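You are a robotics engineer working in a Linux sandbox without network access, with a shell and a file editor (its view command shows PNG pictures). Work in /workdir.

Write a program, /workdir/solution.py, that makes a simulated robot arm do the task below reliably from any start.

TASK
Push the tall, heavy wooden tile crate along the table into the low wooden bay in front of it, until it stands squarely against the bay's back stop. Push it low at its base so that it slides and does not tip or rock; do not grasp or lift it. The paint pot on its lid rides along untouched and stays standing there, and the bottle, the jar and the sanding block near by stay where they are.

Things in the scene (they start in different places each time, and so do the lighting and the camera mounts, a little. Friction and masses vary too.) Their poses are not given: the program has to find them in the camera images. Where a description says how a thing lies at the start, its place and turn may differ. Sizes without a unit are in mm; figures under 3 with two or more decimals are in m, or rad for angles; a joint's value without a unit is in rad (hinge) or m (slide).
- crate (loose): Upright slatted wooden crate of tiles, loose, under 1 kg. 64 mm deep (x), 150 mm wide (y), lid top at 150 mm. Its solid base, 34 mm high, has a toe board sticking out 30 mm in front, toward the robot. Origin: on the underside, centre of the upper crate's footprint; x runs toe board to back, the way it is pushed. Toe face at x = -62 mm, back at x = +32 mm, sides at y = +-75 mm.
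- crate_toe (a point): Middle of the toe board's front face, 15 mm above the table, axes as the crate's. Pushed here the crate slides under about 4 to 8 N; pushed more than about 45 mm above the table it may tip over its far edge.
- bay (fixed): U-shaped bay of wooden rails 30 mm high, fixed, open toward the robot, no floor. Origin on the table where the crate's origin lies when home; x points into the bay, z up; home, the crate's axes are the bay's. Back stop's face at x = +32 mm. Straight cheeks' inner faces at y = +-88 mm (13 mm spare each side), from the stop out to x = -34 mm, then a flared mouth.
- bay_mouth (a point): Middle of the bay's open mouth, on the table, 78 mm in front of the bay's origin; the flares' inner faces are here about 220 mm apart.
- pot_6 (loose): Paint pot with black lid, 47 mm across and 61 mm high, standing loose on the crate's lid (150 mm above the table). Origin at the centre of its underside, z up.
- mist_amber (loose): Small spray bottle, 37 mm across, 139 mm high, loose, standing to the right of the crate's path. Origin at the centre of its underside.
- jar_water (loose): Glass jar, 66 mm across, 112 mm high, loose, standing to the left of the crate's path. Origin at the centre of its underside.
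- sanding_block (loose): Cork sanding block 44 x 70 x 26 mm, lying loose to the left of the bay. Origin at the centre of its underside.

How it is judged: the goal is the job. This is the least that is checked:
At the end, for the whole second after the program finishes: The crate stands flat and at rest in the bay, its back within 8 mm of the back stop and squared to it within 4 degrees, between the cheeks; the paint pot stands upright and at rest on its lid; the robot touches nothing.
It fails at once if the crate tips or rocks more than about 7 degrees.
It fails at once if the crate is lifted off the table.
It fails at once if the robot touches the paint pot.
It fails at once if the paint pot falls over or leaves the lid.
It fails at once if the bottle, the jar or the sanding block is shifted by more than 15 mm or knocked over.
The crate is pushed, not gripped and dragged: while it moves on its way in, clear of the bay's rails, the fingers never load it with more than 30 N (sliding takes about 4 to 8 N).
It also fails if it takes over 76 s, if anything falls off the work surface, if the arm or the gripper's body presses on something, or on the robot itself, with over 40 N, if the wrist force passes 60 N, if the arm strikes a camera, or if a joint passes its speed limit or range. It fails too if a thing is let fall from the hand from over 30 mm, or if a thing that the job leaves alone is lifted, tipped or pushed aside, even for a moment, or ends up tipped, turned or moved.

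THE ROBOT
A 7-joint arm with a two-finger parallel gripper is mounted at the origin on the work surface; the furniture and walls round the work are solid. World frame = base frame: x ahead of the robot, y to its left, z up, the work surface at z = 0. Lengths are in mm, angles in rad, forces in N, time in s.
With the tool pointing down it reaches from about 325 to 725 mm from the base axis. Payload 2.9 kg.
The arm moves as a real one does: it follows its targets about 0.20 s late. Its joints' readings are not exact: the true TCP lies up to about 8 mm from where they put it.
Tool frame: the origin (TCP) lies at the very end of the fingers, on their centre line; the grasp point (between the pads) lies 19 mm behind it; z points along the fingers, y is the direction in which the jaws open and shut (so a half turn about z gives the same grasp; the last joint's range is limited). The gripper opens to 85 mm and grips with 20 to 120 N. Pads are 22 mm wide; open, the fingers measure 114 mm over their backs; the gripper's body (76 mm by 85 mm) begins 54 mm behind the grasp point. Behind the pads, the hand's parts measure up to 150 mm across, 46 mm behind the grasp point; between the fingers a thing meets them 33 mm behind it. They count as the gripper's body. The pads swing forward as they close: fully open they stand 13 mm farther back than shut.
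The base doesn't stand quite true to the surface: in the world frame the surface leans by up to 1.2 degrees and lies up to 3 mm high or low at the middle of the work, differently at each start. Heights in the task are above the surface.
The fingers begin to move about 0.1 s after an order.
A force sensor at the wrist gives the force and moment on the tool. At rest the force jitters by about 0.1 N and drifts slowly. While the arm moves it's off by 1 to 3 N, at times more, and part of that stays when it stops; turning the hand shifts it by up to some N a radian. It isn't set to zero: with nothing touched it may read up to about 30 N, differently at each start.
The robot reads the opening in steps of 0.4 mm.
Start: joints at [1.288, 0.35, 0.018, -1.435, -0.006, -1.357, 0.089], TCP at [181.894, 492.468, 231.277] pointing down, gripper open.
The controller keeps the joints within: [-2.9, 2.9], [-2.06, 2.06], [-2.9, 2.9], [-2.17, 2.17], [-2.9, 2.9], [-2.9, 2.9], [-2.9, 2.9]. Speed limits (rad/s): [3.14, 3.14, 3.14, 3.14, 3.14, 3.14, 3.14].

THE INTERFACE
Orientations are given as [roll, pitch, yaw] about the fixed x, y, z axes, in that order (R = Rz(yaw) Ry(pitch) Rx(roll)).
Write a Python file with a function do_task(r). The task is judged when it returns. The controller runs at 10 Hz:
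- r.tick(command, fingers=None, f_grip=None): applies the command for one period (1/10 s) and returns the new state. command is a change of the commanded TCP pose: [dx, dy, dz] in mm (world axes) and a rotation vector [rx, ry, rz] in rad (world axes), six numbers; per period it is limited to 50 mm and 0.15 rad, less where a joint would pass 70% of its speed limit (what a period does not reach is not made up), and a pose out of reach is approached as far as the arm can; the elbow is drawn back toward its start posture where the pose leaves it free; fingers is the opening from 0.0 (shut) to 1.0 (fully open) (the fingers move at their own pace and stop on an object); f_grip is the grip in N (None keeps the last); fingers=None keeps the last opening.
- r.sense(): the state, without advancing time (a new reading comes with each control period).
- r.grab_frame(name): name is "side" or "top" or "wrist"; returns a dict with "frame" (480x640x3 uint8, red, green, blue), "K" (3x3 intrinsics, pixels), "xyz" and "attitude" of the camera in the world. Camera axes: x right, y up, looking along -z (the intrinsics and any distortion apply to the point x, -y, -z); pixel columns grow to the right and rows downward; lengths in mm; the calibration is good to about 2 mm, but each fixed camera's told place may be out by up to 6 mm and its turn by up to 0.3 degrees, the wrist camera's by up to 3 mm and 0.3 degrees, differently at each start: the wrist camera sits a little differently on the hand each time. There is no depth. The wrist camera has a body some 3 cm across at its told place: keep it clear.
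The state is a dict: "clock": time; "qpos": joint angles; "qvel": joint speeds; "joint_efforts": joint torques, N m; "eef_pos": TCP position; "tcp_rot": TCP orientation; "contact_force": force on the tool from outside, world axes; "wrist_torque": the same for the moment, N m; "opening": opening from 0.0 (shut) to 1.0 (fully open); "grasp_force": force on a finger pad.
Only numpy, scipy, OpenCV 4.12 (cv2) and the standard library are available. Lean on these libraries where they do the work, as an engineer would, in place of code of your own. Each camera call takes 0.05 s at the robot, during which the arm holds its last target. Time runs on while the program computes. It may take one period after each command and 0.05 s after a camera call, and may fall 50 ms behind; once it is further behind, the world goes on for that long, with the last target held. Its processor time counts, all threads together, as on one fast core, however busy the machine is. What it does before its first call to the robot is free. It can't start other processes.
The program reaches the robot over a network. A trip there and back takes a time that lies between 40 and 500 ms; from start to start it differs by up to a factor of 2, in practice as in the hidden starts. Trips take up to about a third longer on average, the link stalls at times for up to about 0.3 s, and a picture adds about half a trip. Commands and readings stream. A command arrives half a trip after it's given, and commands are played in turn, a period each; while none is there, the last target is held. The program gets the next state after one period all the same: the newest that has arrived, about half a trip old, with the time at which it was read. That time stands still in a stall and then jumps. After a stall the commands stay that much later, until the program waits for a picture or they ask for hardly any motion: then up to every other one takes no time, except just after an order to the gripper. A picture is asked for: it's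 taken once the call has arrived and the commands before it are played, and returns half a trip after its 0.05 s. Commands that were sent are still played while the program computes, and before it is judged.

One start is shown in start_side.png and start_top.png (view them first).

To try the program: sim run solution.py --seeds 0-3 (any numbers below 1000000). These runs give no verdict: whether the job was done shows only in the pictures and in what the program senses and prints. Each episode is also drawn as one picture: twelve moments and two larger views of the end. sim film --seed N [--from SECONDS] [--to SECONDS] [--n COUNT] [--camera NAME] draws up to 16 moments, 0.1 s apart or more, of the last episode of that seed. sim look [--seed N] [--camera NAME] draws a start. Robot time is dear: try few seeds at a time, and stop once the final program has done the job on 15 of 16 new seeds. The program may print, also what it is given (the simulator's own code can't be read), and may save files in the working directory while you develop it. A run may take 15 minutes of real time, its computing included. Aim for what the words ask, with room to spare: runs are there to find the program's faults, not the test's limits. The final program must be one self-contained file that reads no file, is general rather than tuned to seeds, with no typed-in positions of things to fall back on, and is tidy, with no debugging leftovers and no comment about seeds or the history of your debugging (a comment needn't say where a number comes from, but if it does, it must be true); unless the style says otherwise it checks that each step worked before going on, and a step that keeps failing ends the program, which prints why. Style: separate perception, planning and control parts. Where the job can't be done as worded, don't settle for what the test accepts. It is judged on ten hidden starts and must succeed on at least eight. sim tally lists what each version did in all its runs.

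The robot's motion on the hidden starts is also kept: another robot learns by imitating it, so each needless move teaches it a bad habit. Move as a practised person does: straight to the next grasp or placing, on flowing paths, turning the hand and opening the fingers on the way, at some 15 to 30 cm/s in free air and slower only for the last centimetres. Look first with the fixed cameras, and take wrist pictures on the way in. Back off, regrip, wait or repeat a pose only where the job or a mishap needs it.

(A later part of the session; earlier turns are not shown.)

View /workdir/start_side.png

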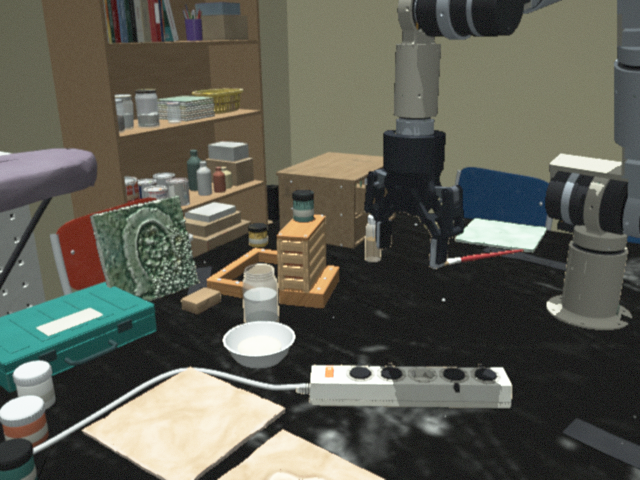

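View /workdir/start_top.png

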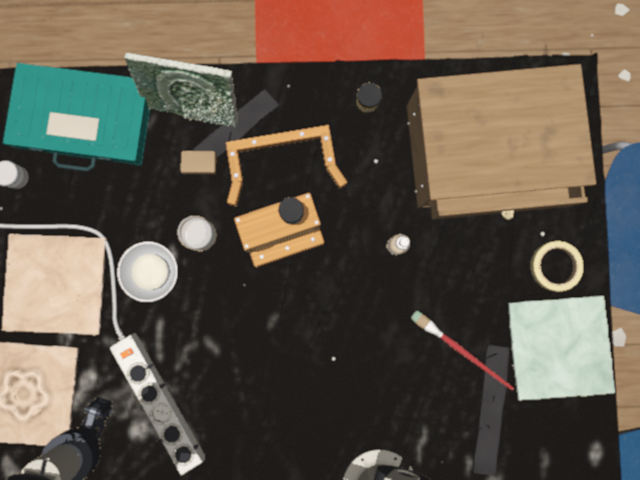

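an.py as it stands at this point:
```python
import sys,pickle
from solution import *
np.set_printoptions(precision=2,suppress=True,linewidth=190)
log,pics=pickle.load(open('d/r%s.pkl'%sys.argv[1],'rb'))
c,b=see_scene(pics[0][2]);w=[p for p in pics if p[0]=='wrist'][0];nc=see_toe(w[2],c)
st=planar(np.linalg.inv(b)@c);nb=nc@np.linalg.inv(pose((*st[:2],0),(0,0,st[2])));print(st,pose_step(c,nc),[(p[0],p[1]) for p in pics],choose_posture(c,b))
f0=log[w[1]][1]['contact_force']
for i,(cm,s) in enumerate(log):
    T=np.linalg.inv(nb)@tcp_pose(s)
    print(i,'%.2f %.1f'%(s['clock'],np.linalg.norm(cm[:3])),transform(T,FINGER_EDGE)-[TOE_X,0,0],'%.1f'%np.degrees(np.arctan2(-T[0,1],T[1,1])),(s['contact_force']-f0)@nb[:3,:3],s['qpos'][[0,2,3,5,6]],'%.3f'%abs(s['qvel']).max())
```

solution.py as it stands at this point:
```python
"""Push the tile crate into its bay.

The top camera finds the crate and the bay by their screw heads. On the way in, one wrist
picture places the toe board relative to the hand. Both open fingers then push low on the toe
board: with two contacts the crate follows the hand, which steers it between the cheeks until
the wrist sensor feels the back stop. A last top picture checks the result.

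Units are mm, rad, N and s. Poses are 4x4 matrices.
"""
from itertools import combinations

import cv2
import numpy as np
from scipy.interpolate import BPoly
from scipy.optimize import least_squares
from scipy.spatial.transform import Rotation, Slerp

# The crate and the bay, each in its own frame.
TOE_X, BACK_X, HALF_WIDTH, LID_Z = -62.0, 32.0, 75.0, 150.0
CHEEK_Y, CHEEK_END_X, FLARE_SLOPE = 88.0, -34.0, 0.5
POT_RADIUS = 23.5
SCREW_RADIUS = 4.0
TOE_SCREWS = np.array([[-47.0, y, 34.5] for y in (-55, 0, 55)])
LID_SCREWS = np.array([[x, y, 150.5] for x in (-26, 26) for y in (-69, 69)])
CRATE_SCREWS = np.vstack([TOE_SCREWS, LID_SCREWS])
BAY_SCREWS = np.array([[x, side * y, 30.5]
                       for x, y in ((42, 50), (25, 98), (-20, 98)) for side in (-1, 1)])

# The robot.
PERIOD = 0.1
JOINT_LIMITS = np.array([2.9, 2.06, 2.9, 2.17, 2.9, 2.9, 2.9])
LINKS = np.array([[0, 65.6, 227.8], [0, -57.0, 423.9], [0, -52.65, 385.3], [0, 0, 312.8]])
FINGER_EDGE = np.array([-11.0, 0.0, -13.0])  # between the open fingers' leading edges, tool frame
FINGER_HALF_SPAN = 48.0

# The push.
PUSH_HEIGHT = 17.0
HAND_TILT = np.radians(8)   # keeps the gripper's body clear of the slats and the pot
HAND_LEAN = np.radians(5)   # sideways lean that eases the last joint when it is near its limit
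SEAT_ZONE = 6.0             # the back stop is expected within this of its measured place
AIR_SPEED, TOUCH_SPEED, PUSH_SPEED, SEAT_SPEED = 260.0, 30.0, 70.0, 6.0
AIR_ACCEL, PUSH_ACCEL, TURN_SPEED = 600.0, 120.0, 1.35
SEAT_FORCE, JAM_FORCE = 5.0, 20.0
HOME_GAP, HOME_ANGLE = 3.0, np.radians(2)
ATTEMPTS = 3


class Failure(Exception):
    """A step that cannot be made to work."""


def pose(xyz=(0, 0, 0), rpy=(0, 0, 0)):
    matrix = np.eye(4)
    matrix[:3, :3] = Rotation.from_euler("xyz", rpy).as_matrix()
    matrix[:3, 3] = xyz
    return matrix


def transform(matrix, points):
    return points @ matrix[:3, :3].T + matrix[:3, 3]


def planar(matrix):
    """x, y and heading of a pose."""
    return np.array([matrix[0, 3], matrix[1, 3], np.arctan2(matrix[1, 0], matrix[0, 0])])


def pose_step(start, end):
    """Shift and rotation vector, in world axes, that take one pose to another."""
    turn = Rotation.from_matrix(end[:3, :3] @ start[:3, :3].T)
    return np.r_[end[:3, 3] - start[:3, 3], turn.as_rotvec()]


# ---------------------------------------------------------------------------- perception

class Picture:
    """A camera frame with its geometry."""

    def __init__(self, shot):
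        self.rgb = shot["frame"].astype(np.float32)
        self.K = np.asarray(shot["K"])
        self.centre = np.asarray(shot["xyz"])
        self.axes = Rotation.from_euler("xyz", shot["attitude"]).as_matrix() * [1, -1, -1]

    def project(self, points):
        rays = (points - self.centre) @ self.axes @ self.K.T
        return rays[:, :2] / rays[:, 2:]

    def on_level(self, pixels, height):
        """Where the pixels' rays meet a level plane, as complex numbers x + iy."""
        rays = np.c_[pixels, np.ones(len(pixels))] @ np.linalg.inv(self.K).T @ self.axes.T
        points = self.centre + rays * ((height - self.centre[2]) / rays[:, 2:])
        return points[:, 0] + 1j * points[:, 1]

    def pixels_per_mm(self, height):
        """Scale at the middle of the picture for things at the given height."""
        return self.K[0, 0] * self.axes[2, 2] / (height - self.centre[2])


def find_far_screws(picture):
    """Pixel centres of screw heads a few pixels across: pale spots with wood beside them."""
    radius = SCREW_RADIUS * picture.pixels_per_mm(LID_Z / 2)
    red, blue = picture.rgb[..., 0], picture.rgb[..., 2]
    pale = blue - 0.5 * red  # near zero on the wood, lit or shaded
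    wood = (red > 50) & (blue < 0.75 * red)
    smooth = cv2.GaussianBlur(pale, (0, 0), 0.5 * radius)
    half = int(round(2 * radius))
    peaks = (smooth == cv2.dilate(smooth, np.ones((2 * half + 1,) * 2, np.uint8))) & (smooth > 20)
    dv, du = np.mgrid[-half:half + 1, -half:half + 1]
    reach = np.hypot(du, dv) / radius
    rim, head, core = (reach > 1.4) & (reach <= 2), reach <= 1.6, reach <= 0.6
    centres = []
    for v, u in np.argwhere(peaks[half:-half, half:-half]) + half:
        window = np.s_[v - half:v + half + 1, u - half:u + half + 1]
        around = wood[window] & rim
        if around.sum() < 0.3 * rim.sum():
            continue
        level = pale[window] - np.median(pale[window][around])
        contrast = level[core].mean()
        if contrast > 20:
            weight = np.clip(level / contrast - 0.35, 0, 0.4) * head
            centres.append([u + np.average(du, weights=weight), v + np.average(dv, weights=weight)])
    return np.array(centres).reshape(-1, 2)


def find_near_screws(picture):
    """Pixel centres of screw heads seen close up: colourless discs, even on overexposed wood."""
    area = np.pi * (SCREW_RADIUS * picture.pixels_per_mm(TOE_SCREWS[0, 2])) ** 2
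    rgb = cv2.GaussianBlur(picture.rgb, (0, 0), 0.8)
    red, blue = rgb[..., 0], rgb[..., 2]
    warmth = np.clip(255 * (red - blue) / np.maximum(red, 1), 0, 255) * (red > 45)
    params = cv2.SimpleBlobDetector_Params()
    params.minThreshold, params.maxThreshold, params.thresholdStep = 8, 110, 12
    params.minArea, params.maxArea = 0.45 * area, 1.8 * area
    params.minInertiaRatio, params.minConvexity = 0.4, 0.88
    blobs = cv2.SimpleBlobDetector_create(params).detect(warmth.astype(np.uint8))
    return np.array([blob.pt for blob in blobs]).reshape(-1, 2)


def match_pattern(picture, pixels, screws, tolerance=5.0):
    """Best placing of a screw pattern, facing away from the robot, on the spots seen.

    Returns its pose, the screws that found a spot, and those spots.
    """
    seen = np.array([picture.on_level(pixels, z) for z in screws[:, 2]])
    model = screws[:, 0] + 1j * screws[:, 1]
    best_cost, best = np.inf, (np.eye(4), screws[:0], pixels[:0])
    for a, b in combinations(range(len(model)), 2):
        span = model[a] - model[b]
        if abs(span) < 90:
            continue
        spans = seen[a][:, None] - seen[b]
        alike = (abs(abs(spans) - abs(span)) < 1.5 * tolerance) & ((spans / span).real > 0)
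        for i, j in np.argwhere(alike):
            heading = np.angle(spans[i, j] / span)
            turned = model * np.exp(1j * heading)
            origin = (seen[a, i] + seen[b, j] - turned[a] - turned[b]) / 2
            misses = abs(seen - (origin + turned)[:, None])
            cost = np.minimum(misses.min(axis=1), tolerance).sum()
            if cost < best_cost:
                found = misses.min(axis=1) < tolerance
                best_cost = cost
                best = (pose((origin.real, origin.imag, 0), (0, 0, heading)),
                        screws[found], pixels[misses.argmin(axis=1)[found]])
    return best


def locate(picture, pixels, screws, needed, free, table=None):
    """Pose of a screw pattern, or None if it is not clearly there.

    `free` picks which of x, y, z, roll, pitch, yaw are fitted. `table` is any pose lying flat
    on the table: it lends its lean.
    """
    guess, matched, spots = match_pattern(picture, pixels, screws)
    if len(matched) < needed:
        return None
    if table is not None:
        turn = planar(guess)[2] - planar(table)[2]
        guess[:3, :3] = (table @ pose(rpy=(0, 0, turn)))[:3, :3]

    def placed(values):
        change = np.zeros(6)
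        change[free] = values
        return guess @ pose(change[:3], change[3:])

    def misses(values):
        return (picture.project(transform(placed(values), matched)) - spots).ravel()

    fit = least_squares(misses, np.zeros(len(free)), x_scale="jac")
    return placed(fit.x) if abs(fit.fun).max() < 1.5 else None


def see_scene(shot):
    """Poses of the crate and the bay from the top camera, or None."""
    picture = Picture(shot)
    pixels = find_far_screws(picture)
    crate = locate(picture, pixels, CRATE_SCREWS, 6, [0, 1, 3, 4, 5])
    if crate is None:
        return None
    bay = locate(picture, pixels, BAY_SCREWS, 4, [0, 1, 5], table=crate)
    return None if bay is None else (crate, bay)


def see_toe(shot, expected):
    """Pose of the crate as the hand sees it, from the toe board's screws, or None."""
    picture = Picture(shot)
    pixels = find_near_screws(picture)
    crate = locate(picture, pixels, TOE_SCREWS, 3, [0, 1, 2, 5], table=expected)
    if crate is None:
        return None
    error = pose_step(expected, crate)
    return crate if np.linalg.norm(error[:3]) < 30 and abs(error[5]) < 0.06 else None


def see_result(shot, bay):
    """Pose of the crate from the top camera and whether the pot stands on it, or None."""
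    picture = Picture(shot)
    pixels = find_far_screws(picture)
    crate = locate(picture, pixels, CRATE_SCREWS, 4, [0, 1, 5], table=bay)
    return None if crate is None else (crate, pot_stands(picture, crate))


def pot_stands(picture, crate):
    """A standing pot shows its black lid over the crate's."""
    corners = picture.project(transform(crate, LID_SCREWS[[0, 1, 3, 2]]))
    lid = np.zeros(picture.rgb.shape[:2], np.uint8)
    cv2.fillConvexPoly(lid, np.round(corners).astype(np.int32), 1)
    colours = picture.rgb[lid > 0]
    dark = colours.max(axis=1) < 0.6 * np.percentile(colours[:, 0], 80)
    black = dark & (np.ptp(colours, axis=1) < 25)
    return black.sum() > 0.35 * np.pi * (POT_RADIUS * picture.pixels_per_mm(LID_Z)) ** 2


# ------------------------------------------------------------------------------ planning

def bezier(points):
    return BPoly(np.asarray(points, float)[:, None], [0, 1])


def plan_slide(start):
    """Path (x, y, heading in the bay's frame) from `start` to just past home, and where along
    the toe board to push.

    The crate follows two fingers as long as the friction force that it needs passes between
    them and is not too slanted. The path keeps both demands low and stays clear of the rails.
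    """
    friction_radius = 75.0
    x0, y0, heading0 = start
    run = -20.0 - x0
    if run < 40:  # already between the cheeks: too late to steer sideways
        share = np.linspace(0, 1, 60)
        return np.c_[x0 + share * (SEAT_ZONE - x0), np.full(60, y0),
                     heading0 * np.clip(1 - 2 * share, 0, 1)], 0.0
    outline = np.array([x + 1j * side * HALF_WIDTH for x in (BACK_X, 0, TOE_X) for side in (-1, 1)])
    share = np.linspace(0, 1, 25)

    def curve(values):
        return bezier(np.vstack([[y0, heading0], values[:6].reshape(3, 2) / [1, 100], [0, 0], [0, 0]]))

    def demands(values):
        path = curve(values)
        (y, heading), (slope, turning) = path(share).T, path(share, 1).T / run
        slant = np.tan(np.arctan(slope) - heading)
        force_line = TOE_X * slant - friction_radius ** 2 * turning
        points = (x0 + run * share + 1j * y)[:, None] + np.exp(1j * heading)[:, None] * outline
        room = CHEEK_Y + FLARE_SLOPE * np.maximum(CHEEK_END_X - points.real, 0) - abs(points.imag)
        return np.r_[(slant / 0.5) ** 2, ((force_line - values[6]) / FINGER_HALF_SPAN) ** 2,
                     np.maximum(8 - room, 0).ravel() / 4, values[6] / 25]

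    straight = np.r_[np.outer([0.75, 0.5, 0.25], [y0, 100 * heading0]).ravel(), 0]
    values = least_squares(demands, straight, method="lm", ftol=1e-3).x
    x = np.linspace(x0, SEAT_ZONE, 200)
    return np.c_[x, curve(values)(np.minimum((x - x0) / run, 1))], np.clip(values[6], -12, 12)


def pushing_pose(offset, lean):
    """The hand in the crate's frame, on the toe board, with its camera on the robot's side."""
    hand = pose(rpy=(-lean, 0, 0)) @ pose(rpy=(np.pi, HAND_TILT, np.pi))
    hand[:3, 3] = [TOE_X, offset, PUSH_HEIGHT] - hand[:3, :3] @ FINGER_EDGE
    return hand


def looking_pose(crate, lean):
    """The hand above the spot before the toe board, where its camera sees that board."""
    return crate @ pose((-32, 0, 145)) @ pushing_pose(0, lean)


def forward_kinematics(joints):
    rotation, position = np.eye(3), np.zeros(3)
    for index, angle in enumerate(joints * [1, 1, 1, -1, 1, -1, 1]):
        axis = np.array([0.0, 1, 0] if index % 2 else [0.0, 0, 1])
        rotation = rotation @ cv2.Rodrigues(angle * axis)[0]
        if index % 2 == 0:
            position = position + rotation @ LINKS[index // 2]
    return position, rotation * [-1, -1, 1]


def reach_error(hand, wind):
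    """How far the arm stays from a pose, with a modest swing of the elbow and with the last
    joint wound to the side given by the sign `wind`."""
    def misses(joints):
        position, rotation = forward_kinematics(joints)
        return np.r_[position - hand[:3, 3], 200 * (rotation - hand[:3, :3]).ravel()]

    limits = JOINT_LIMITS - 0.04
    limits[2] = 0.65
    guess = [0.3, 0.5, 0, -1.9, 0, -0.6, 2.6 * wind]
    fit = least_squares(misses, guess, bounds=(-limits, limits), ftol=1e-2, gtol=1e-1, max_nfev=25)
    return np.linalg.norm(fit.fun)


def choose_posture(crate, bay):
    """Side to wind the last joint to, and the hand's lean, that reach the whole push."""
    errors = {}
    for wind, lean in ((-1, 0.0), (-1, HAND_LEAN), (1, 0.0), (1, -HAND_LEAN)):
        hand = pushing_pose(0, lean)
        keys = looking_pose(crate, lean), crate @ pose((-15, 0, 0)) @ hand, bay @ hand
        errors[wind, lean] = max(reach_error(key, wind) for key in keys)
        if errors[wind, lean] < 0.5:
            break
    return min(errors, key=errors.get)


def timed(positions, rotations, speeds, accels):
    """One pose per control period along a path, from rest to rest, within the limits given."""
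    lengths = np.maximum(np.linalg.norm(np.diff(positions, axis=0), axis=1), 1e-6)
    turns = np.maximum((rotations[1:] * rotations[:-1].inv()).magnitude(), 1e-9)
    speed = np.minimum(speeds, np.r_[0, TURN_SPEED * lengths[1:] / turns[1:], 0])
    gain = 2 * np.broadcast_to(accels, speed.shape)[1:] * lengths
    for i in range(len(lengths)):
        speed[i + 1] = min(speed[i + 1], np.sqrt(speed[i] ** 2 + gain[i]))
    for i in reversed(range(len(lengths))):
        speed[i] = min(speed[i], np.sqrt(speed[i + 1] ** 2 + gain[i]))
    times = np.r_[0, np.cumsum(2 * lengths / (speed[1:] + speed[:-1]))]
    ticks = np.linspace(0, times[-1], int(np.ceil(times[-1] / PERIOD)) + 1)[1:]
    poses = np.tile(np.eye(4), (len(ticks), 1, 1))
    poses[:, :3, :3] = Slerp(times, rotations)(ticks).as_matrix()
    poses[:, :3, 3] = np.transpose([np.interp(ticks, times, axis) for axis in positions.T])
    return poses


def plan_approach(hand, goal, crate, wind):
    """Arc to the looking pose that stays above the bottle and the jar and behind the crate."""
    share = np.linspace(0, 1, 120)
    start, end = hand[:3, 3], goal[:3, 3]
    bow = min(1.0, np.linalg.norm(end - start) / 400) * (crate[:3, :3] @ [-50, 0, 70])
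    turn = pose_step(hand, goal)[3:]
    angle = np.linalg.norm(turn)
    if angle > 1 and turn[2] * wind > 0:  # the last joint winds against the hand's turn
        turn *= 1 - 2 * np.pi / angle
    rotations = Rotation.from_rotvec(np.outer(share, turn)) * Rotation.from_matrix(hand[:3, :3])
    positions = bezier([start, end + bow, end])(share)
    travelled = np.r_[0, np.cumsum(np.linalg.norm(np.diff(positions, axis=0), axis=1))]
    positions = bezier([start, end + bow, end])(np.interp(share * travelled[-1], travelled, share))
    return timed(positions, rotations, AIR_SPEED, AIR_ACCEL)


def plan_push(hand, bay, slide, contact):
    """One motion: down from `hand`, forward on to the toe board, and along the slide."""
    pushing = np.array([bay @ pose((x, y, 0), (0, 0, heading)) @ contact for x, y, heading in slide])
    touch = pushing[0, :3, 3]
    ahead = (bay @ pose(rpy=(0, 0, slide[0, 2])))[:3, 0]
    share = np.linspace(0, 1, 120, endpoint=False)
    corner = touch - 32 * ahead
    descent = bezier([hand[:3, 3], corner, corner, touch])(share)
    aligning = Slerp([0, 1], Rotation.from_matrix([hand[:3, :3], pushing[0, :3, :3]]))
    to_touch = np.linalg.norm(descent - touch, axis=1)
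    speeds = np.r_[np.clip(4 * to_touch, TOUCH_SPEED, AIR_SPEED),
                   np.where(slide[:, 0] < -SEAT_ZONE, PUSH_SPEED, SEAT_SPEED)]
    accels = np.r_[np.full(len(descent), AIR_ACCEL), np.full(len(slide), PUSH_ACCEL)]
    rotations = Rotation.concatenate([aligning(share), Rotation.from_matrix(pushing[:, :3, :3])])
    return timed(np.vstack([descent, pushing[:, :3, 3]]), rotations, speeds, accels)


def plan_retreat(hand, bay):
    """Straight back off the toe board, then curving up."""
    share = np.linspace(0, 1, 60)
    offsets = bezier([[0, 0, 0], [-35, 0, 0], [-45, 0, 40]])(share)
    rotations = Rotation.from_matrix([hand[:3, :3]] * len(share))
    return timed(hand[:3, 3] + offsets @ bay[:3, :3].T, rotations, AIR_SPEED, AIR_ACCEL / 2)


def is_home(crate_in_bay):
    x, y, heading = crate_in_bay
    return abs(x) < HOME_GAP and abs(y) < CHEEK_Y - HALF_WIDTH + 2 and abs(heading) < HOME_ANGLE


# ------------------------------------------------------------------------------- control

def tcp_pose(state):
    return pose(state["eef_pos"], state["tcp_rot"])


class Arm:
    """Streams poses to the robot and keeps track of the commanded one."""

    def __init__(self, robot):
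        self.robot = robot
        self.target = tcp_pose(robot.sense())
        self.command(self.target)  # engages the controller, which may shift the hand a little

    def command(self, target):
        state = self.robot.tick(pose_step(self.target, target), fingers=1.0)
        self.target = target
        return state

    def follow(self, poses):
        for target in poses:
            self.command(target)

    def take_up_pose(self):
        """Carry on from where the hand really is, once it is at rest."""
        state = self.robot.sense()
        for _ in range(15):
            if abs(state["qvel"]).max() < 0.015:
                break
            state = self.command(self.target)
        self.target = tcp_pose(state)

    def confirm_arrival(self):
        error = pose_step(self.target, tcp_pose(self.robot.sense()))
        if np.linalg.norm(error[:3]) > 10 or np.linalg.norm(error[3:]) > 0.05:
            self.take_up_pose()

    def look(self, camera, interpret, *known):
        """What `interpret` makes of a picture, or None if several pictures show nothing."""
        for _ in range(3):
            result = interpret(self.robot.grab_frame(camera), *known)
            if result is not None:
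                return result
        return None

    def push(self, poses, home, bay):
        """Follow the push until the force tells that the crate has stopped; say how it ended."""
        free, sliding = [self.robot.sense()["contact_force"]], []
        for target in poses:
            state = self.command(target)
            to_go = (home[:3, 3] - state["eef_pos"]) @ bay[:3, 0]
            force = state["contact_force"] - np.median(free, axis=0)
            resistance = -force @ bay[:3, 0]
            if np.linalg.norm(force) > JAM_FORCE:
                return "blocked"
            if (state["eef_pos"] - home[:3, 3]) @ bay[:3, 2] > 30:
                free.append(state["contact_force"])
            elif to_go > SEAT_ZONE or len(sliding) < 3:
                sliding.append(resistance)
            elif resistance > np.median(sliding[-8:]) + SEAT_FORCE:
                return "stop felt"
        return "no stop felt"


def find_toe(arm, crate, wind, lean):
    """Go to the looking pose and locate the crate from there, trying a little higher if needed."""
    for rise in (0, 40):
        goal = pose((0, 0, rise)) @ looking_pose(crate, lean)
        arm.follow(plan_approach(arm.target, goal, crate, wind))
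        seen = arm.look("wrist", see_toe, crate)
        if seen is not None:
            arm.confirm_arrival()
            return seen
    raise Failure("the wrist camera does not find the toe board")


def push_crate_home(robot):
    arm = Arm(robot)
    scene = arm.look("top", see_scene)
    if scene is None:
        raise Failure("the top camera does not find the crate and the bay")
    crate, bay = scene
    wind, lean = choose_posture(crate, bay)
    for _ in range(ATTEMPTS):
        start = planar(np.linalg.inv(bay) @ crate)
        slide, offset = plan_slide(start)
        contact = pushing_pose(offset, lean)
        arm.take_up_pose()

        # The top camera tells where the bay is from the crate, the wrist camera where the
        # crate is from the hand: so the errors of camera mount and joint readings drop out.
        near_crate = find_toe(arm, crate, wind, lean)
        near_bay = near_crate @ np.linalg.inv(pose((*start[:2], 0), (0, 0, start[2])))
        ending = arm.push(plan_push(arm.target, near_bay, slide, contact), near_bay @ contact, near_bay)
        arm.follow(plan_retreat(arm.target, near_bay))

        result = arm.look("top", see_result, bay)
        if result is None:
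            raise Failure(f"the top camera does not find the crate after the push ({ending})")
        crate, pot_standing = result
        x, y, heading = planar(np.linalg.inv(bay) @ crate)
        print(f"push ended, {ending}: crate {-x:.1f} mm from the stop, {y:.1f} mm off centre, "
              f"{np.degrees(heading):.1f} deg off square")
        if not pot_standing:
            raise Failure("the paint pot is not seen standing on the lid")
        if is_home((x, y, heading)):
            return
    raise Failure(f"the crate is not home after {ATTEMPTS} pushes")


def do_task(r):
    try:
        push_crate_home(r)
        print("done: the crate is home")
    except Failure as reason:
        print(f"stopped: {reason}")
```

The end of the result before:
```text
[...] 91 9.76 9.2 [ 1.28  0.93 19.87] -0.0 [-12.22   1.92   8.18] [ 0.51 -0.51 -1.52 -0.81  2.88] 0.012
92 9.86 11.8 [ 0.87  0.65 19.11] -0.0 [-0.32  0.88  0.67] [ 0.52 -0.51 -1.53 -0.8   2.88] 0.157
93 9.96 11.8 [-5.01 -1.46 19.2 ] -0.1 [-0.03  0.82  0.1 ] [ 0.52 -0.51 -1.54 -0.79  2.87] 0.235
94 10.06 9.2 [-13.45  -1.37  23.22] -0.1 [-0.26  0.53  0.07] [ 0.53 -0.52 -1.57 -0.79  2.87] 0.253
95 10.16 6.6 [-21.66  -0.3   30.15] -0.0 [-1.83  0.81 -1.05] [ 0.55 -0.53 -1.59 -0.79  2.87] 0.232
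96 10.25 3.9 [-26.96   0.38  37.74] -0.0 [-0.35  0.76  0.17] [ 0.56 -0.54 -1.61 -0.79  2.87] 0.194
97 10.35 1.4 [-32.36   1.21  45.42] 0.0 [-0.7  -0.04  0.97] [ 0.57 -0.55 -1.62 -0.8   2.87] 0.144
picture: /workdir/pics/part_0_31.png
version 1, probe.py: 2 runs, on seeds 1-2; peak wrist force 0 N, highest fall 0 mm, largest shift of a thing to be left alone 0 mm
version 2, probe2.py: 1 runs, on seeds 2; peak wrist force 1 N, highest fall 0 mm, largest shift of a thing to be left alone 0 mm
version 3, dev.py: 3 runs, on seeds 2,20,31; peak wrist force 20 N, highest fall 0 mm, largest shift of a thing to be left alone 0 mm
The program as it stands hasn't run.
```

```bash
cd /workdir; python3 - <<'E'
s=open('solution.py').read()
def rep(a,b):
    global s
    assert s.count(a)==1,a
    s=s.replace(a,b)
rep('''JOINT_LIMITS =''','''START_JOINTS = np.array([1.288, 0.35, 0.018, -1.435, -0.006, -1.357, 0.089])
JOINT_LIMITS =''')
rep('''PUSH_HEIGHT = 17.0
''','''PUSH_HEIGHT = 19.0          # where the fingers meet the toe board
SINK_SLOPE = 0.03           # the hand sinks as it goes, so that friction cannot lift the toe
''')
rep('''SEAT_ZONE = 6.0             # the back stop is expected within this of its measured place
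''','''SEAT_ZONE = 5.0             # the push creeps from this far before the stop's measured place
OVERTRAVEL = 8.0            # and goes at most this far past it
''')
rep("260.0, 30.0, 70.0, 6.0","260.0, 30.0, 70.0, 8.0")
rep("SEAT_FORCE, JAM_FORCE = 5.0, 20.0","SLIDE_FORCE, SEAT_FORCE, JAM_FORCE = 4.0, 4.0, 25.0")
rep("share * (SEAT_ZONE - x0)","share * (OVERTRAVEL - x0)")
rep("np.linspace(x0, SEAT_ZONE, 200)","np.linspace(x0, OVERTRAVEL, 200)")
rep("CRATE_SCREWS, 6,","CRATE_SCREWS, 5,")
rep('''    pushing = np.array([bay @ pose((x, y, 0), (0, 0, heading)) @ contact for x, y, heading in slide])
''','''    pushing = np.array([bay @ pose((x, y, SINK_SLOPE * (slide[0, 0] - x)), (0, 0, heading)) @ contact
                        for x, y, heading in slide])
''')
rep("[-45, 0, 40]","[-55, 0, 40]")
rep('''def forward_kinematics(joints):
''','''def forward_kinematics(joints):
    """Position and rotation matrix of the TCP."""
''')
a=s.index("        self.target = tcp_pose(robot.sense())");b=s.index("    def command(")
s=s[:a]+'''        self.target = np.eye(4)  # the controller begins with the start posture as its target
        self.target[:3, 3], self.target[:3, :3] = forward_kinematics(START_JOINTS)
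        if np.linalg.norm(robot.sense()["eef_pos"] - self.target[:3, 3]) > 15:
            self.take_up_pose()

'''+s[b:]
a=s.index("    def confirm_arrival");b=s.index("    def look(")
s=s[:a]+s[b:]
a=s.index("    def push(");b=s.index("def find_toe")
s=s[:a]+'''    def push(self, poses, home, bay):
        """Follow the push until the force tells that the crate has stopped; say how it ended."""
        free, sliding = [self.robot.sense()["contact_force"]], [0.0]
        for target in poses:
            state = self.command(target)
            along, _, above = (state["eef_pos"] - home[:3, 3]) @ bay[:3, :3]
            force = state["contact_force"] - np.median(free, axis=0)
            resistance = -force @ bay[:3, 0]
            if np.linalg.norm(force) > JAM_FORCE:
                return "blocked"
            if above > 30:
                free.append(state["contact_force"])
            elif off_course(tcp_pose(state), poses):
                return "off course"
            elif along < -SEAT_ZONE:
                sliding.append(resistance)
            elif resistance > max(np.median(sliding[-8:]), SLIDE_FORCE) + SEAT_FORCE:
                return "stop felt"
        return "no stop felt"


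'''+s[b:]
rep('''class Arm:''','''def off_course(hand, poses):
    """Whether the hand has left the path; merely lagging along it does not count."""
    nearest = poses[np.linalg.norm(poses[:, :3, 3] - hand[:3, 3], axis=1).argmin()]
    error = pose_step(hand, nearest)
    return np.linalg.norm(error[:3]) > 12 or np.linalg.norm(error[3:]) > 0.07


class Arm:''')
rep("            arm.confirm_arrival()\n","")
rep("        arm.take_up_pose()\n\n        # The top","\n        # The top")
rep('''        if is_home((x, y, heading)):
            return
''','''        if is_home((x, y, heading)):
            return
        arm.take_up_pose()
''')
rep("x, y, heading = planar(np.linalg.inv(bay) @ crate)","x, y, heading = planar(np.linalg.inv(bay) @ crate)")
open('solution.py','w').write(s)
E
cat > summ.py <<'E'
import sys,pickle,glob,os
from solution import *
np.set_printoptions(precision=1,suppress=True,linewidth=220)
for k in sys.argv[1:]:
    log,pics=pickle.load(open('d/r%s.pkl'%k,'rb'))
    c,b=see_scene(pics[0][2]);w=[p for p in pics if p[0]=='wrist'][0];nc=see_toe(w[2],c)
    st=planar(np.linalg.inv(b)@c);nb=nc@np.linalg.inv(pose((*st[:2],0),(0,0,st[2])))
    S=[s for _,s in log[w[1]:]];E=np.array([transform(np.linalg.inv(nb)@tcp_pose(s),FINGER_EDGE)-[TOE_X,0,0] for s in S])
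    F=np.array([s['contact_force'] for s in S]);F=(F-np.median(F[:10],0))@nb[:3,:3];e=E[:,0].argmax()
    m=(np.arange(len(E))<e)&(E[:,0]>st[0]+6)&(E[:,0]<-5);Q=np.array([s['qpos'] for _,s in log])
    P=Picture(pics[-1][2]);n=len(match_pattern(P,find_far_screws(P),CRATE_SCREWS)[1])
    wd,ln=choose_posture(c,b)
    print(k,st*[1,1,57.3],wd,'%.0f'%np.degrees(ln),'lean',np.degrees(Rotation.from_matrix(c[:3,:3]).as_euler('xyz')[:2]),'dW',pose_step(c,nc)[:3],'pics',len(pics),'n',n,'z',E[m,2].min().round(1),E[m,2].max().round(1),'stop %.1f'%E[e,0],'q4 %.3f q7 %.3f'%(abs(Q[:,3]).max(),abs(Q[:,6]).max()),'Fmax %.1f'%np.linalg.norm(F[m],axis=1).max())
    print('     Fx',-F[m,0][::3],'Fz',F[m,2][::3])
E
cat solution.py wrap.txt > dev.py; sim run dev.py --seeds 31,36,22,26 | tee o.txt; python3 summ.py $(awk '/ log /{print $2}' o.txt)
```

```text
seed 31: ran (10.97 s, 0.07 s of it while the program computed)
  peaks (forces smoothed over 0.04 s; joint_speed as a share of its limit): {'wrist_N': 21.55, 'joint_speed': 0.52}
  printed:
    push ended, stop felt: crate 0.1 mm from the stop, -0.3 mm off centre, -0.1 deg off square
    done: the crate is home
    log 36556
seed 36: ran (12.43 s, 0.12 s of it while the program computed)
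  peaks (forces smoothed over 0.04 s; joint_speed as a share of its limit): {'wrist_N': 24.49, 'joint_speed': 0.3}
  printed:
    push ended, stop felt: crate 0.0 mm from the stop, -0.2 mm off centre, -0.1 deg off square
    done: the crate is home
    log 41239
seed 22: ran (11.22 s, 0.07 s of it while the program computed)
  peaks (forces smoothed over 0.04 s; joint_speed as a share of its limit): {'wrist_N': 30.09, 'joint_speed': 0.58}
  printed:
    push ended, stop felt: crate 0.0 mm from the stop, 0.6 mm off centre, -0.0 deg off square
    done: the crate is home
    log 43735
seed 26: ran (10.75 s, 0.11 s of it while the program computed)
  peaks (forces smoothed over 0.04 s; joint_speed as a share of its limit): {'wrist_N': 22.34, 'joint_speed': 0.52}
  printed:
    push ended, stop felt: crate -0.2 mm from the stop, 0.6 mm off centre, -0.0 deg off square
    done: the crate is home
    log 40684
seed 22 drawn, picture: /workdir/pics/film_10_22.png
seed 26 drawn, picture: /workdir/pics/film_10_26.png
seed 31 drawn, picture: /workdir/pics/film_10_31.png
seed 36 drawn, picture: /workdir/pics/film_10_36.png
4 run
36556 [-137.1  -27.5   -7.5] -1 5 lean [ 0.6 -1.2] dW [-11.3  -4.5  -3.7] pics 3 n 7 z 14.3 17.5 stop 1.9 q4 2.158 q7 2.880 Fmax 7.3
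     Fx [5.1 4.  0.9 2.5 2.8 4.6 4.5] Fz [ 3.7  4.6 -1.7 -1.5  3.4  4.   4.3]
41239 [-136.     0.5    8.6] 1 -5 lean [-0.  1.] dW [ 0.4 -1.3 -2.7] pics 3 n 7 z 15.5 18.9 stop 3.5 q4 2.015 q7 2.894 Fmax 5.0
     Fx [4.  3.6 4.  3.6 3.7 3.2 2.7] Fz [2.6 3.4 2.7 2.4 3.1 2.9 2.5]
43735 [-143.9   29.     7.7] -1 5 lean [-0.2  0.5] dW [-0.6 -3.  -5.9] pics 3 n 7 z 15.2 18.9 stop 1.6 q4 2.055 q7 2.878 Fmax 5.5
     Fx [1.8 3.3 3.  2.2 3.2 3.6 3.7 3.2] Fz [2.1 3.3 4.1 2.5 3.6 3.6 3.4 2.8]
40684 [-131.     2.9   -7.5] -1 5 lean [-0.2  0.2] dW [  6.  -10.5  -4. ] pics 3 n 7 z 15.6 18.8 stop -0.5 q4 2.166 q7 2.897 Fmax 6.0
     Fx [3.6 4.  3.1 3.5 2.8 2.7 2.5] Fz [2.8 3.4 4.  3.4 4.1 3.5 3.6]
```

```bash
cd /workdir; python3 an.py 36556 | sed -n '42,66p'; sim film --seed 31 --from 5.2 --to 6.7 --n 4 --camera side; sim film --seed 22 --from 3.8 --to 9.8 --n 4 --camera side
```

```text
40 4.77 5.6 [-142.73  -30.5    19.34] -7.6 [-0.09 -0.21 -0.06] [ 0.6  -0.34 -2.13 -0.46 -2.86] 0.099
41 4.87 6.7 [-139.07  -30.89   19.29] -7.3 [0.07 0.02 0.16] [ 0.58 -0.33 -2.12 -0.46 -2.86] 0.174
42 4.97 7.0 [-135.91  -31.4    18.5 ] -6.5 [0.46 0.87 0.49] [ 0.56 -0.31 -2.12 -0.46 -2.87] 0.285
43 5.07 7.0 [-134.14  -32.2    16.21] -5.9 [-3.94 -0.42  4.05] [ 0.53 -0.28 -2.11 -0.47 -2.86] 0.421
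44 5.17 7.0 [-129.68  -33.76   15.17] -4.3 [-5.15 -1.04  4.18] [ 0.48 -0.23 -2.11 -0.47 -2.86] 0.536
45 5.28 7.0 [-122.88  -35.31   14.77] -2.4 [-5.04 -1.25  5.73] [ 0.42 -0.17 -2.11 -0.47 -2.87] 0.567
46 5.37 7.0 [-116.44  -36.64   14.56] -1.0 [-3.73 -1.4   4.39] [ 0.37 -0.12 -2.11 -0.47 -2.87] 0.515
47 5.46 7.0 [-110.42  -36.89   14.33] 0.4 [-4.11 -1.92  5.06] [ 0.32 -0.08 -2.11 -0.47 -2.87] 0.455
48 5.57 7.0 [-102.79  -36.19   14.44] 1.9 [-2.68 -1.49  0.29] [ 0.28 -0.03 -2.1  -0.47 -2.87] 0.365
49 5.67 7.0 [-95.08 -34.36  15.93] 3.0 [-2.48 -1.14 -1.8 ] [ 0.25 -0.   -2.09 -0.48 -2.88] 0.252
50 5.78 7.0 [-86.27 -32.2   17.23] 3.9 [-0.98 -1.41 -1.24] [ 0.23  0.02 -2.07 -0.49 -2.88] 0.166
51 5.88 7.0 [-79.06 -29.92  17.47] 4.4 [-2.62 -1.9  -1.93] [ 0.23  0.03 -2.05 -0.5  -2.88] 0.182
52 5.97 7.0 [-72.22 -27.39  17.38] 4.5 [-3.45 -1.5  -1.65] [ 0.23  0.04 -2.03 -0.51 -2.88] 0.192
53 6.08 7.0 [-65.48 -25.63  17.28] 4.3 [-2.57 -1.07 -1.09] [ 0.23  0.04 -2.02 -0.51 -2.87] 0.200
54 6.17 7.0 [-59.42 -23.71  17.21] 3.7 [-2.26 -1.72  0.13] [ 0.23  0.04 -2.   -0.52 -2.86] 0.207
55 6.27 7.0 [-52.72 -20.85  17.09] 2.9 [-2.75 -2.7   1.05] [ 0.24  0.04 -1.98 -0.54 -2.84] 0.212
56 6.38 6.7 [-45.46 -17.38  16.94] 2.2 [-2.92 -2.08  3.81] [ 0.24  0.04 -1.95 -0.55 -2.82] 0.217
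57 6.47 5.6 [-38.75 -14.47  16.72] 1.5 [-4.11 -0.79  4.49] [ 0.25  0.04 -1.93 -0.56 -2.81] 0.218
58 6.58 4.4 [-32.11 -12.49  16.41] 0.9 [-5.66 -0.64  4.96] [ 0.25  0.04 -1.91 -0.57 -2.79] 0.215
59 6.67 3.2 [-25.5  -11.81  16.24] 0.8 [-4.64 -0.61  4.48] [ 0.25  0.04 -1.89 -0.58 -2.79] 0.201
60 6.78 2.0 [-19.5  -11.34  16.15] 0.7 [-4.55 -0.56  5.43] [ 0.25  0.04 -1.87 -0.59 -2.79] 0.176
61 6.87 1.0 [-14.72 -11.01  16.01] 0.7 [-4.49 -1.08  5.14] [ 0.25  0.04 -1.85 -0.6  -2.8 ] 0.145
62 6.97 0.8 [-10.4  -10.78  15.88] 0.7 [-4.6  -1.07  4.77] [ 0.24  0.04 -1.84 -0.6  -2.8 ] 0.111
63 7.08 0.8 [ -7.09 -10.63  15.7 ] 0.6 [-4.08 -0.36  4.58] [ 0.24  0.05 -1.83 -0.61 -2.8 ] 0.074
64 7.17 0.8 [ -5.26 -10.66  15.66] 0.6 [-4.36 -0.49  5.65] [ 0.24  0.05 -1.83 -0.61 -2.8 ] 0.048
picture: /workdir/pics/part_1_31.png
picture: /workdir/pics/part_2_22.png
```

View /workdir/pics/part_1_31.png

View /workdir/pics/part_2_22.png

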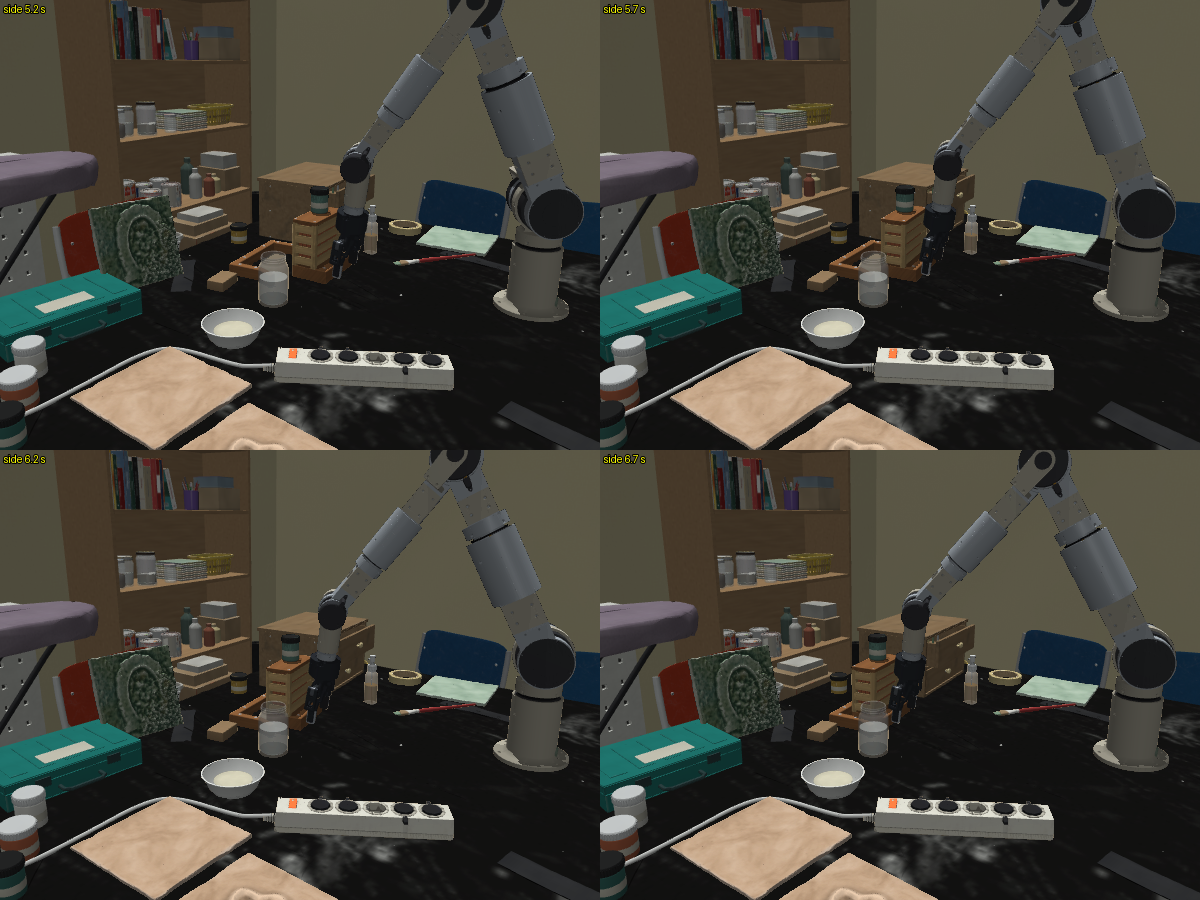

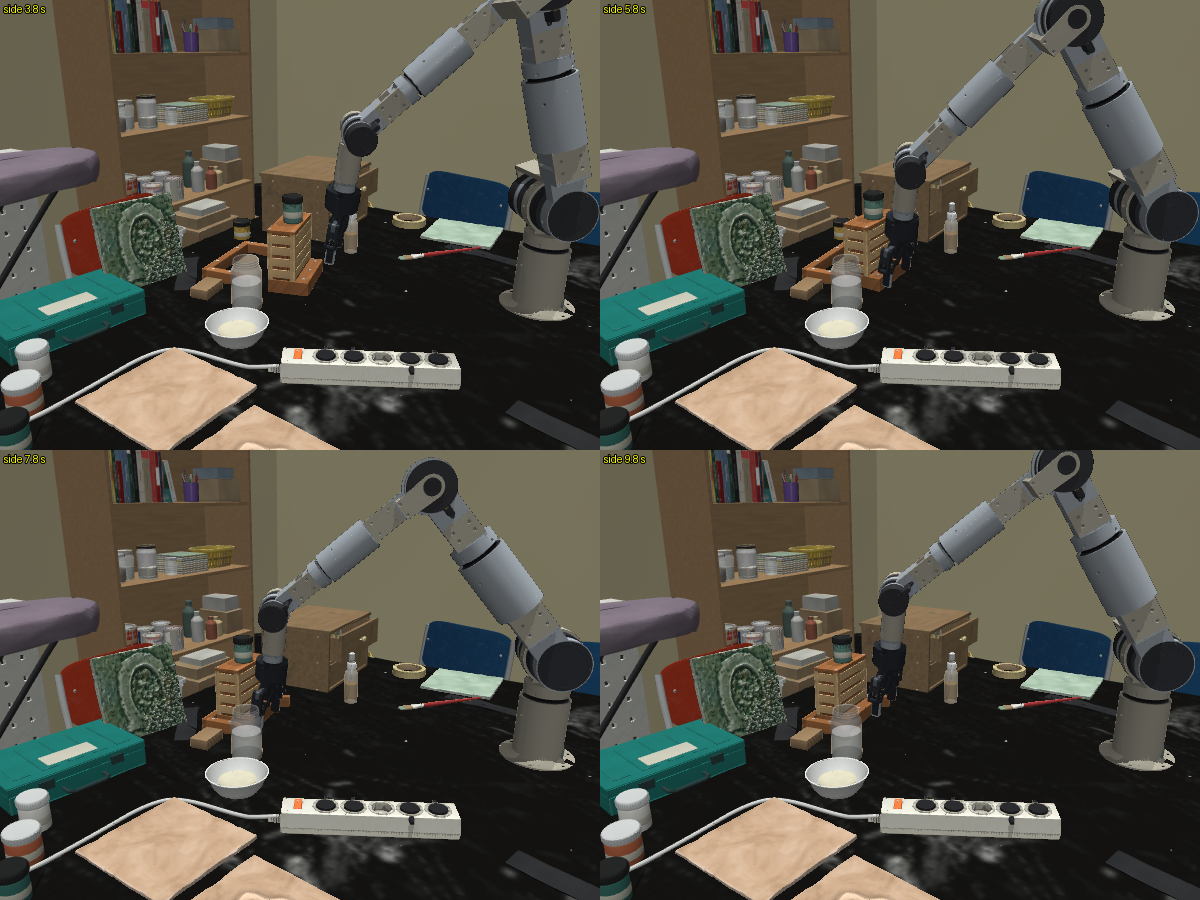

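```bash
cd /workdir; python3 - <<'E'
s=open('solution.py').read()
def rep(a,b):
    global s
    assert s.count(a)==1,a
    s=s.replace(a,b)
rep("70.0, 8.0","70.0, 6.0");rep("SEAT_ZONE = 5.0","SEAT_ZONE = 4.0")
rep("np.maximum(8 - room, 0).ravel() / 4, values[6] / 25]","np.maximum(8 - room, 0).ravel() / 4, 150 * turning, values[6] / 25]")
rep("""The path keeps both demands low and stays clear of the rails.""","""The path keeps both demands low, turns gently and stays
    clear of the rails.""")
open('solution.py','w').write(s)
E
cat > off2.py <<'E'
from solution import *
np.set_printoptions(precision=2,suppress=True,linewidth=170)
for st in [(-137,-27.5,-7.5),(-125,-32,-12),(-125,32,12),(-125,32,-12),(-144,29,7.7),(-150,0,10),(-70,5,3),(-30,3,1)]:
    st=np.array(st)*[1,1,np.pi/180];sl,off=plan_slide(st)
    d=np.gradient(sl,axis=0);slant=np.tan(np.arctan(d[:,1]/d[:,0])-sl[:,2]);fl=-62*slant-75**2*d[:,2]/d[:,0]-off
    o=np.array([x+1j*s*75 for x in np.linspace(-62,32,20) for s in(-1,1)]);p=(sl[:,0]+1j*sl[:,1])[:,None]+np.exp(1j*sl[:,2])[:,None]*o
    room=np.where(p.real>-82,88+.5*np.maximum(-34-p.real,0)-abs(p.imag),99)
    print(st*[1,1,57.3],np.array([off,abs(slant).max(),abs(fl).max(),room.min()]),np.degrees(sl[::25,2]))
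E
python3 off2.py
cat solution.py wrap.txt > dev.py; cat >> dev.py <<'E'
_push=Arm.push;_n=[0]
def _short(self,poses,home,bay):
    _n[0]+=1
    if _n[0]==1:
        k=np.argmax((poses[:,:3,3]-home[:3,3])@bay[:3,0]>-30);poses=poses[:k]
    return _push(self,poses,home,bay)
Arm.push=_short
E
sim run dev.py --seeds 31 | tee o.txt;python3 an.py 36556 | sed -n '42,62p'
```

```text
[-137.   -27.5   -7.5] [-12.     0.35  25.7    5.83] [-7.5  -4.37 -1.62  0.04  0.57  0.37  0.05  0.  ]
[-125.  -32.  -12.] [-12.     0.54  53.8    4.56] [-12.    -6.27  -1.99  -0.02   0.24  -0.02  -0.02   0.  ]
[-125.   32.   12.] [12.    0.54 53.8   4.56] [12.    6.27  1.99  0.02 -0.24  0.02  0.02  0.  ]
[-125.   32.  -12.] [0.07 0.26 8.8  6.97] [-12.   -10.78  -9.08  -7.29  -5.1   -2.38  -0.17   0.  ]
[-144.    29.     7.7] [12.    0.34 24.84  5.97] [ 7.7   4.41  1.41 -0.52 -1.16 -0.8  -0.14  0.  ]
[-150.    0.   10.] [ 4.21  0.1  10.74  9.32] [10.    8.45  6.66  5.11  3.62  1.93  0.36  0.  ]
[-70.   5.   3.] [ 4.84  0.16 11.9   7.43] [3.   2.37 1.72 1.15 0.5  0.01 0.   0.  ]
[-30.   3.   1.] [0.   0.02 6.25 9.45] [1.   0.15 0.  ]
seed 31: ran (18.08 s, 0.07 s of it while the program computed)
  peaks (forces smoothed over 0.04 s; joint_speed as a share of its limit): {'wrist_N': 21.82, 'joint_speed': 0.52}
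  printed:
    push ended, no stop felt: crate 35.6 mm from the stop, -1.9 mm off centre, 0.1 deg off square
    push ended, stop felt: crate 0.2 mm from the stop, -1.9 mm off centre, -0.1 deg off square
    done: the crate is home
    log 36556
seed 31 drawn, picture: /workdir/pics/film_11_31.png
1 run
40 4.77 5.7 [-142.57  -30.51   19.35] -7.7 [ 0.04 -0.28 -0.11] [ 0.59 -0.34 -2.12 -0.46 -2.86] 0.091
41 4.87 6.8 [-138.93  -30.76   19.3 ] -7.4 [ 0.03 -0.02  0.15] [ 0.58 -0.33 -2.12 -0.46 -2.86] 0.126
42 4.97 7.0 [-135.3   -31.     19.16] -7.1 [0.35 0.9  0.54] [ 0.57 -0.32 -2.11 -0.47 -2.86] 0.667
43 5.07 7.0 [-132.7   -31.25   18.58] -6.8 [-5.16 -0.71  5.48] [ 0.55 -0.3  -2.11 -0.47 -2.86] 0.260
44 5.17 7.0 [-126.17  -31.77   18.58] -5.8 [-4.19 -1.25  2.48] [ 0.52 -0.27 -2.1  -0.47 -2.86] 0.303
45 5.28 7.0 [-118.89  -31.55   18.45] -4.6 [-4.46 -2.29  4.39] [ 0.49 -0.24 -2.09 -0.48 -2.87] 0.303
46 5.37 7.0 [-112.64  -31.11   18.31] -3.6 [-4.19 -2.14  4.55] [ 0.46 -0.21 -2.08 -0.48 -2.87] 0.293
47 5.46 7.0 [-106.09  -30.24   18.22] -2.6 [-3.75 -2.3   4.57] [ 0.43 -0.19 -2.07 -0.48 -2.87] 0.269
48 5.57 7.0 [-98.36 -28.69  18.07] -1.6 [-4.01 -1.74  5.15] [ 0.41 -0.16 -2.05 -0.49 -2.88] 0.227
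49 5.67 7.0 [-91.4  -27.05  17.91] -0.9 [-4.16 -1.95  4.87] [ 0.39 -0.14 -2.04 -0.5  -2.88] 0.183
50 5.78 7.0 [-83.95 -25.11  17.73] -0.3 [-3.04 -2.09  5.06] [ 0.38 -0.12 -2.02 -0.5  -2.88] 0.162
51 5.88 7.0 [-77.12 -23.19  17.54] 0.1 [-4.72 -2.48  4.86] [ 0.37 -0.11 -2.   -0.51 -2.88] 0.176
52 5.97 7.0 [-70.36 -21.27  17.36] 0.4 [-5.27 -2.24  4.48] [ 0.36 -0.1  -1.99 -0.52 -2.88] 0.185
53 6.08 7.0 [-63.61 -19.3   17.13] 0.5 [-3.99 -1.75  3.94] [ 0.36 -0.1  -1.97 -0.53 -2.88] 0.193
54 6.17 7.0 [-57.39 -17.6   16.97] 0.6 [-3.62 -1.95  4.48] [ 0.35 -0.09 -1.95 -0.54 -2.88] 0.198
55 6.27 1.5 [-50.6  -15.86  16.74] 0.5 [-3.94 -2.22  4.18] [ 0.35 -0.09 -1.93 -0.55 -2.88] 0.200
56 6.38 4.3 [-43.15 -14.27  16.55] 0.4 [-3.51 -1.35  4.73] [ 0.35 -0.08 -1.91 -0.56 -2.87] 0.204
57 6.47 7.2 [-36.51 -13.03  16.35] 0.3 [-3.31 -0.35  4.15] [ 0.35 -0.08 -1.89 -0.57 -2.87] 0.156
58 6.58 10.1 [-33.54 -12.5   16.26] 0.2 [-3.66 -0.95  4.05] [ 0.34 -0.08 -1.88 -0.57 -2.87] 0.021
59 6.67 12.9 [-33.54 -12.48  16.23] 0.2 [-2.83 -1.07  2.89] [ 0.34 -0.08 -1.88 -0.57 -2.87] 0.006
60 6.78 12.9 [-37.42 -11.23  14.99] 0.3 [ 0.15  0.08 -0.51] [ 0.35 -0.08 -1.89 -0.57 -2.87] 0.183
```

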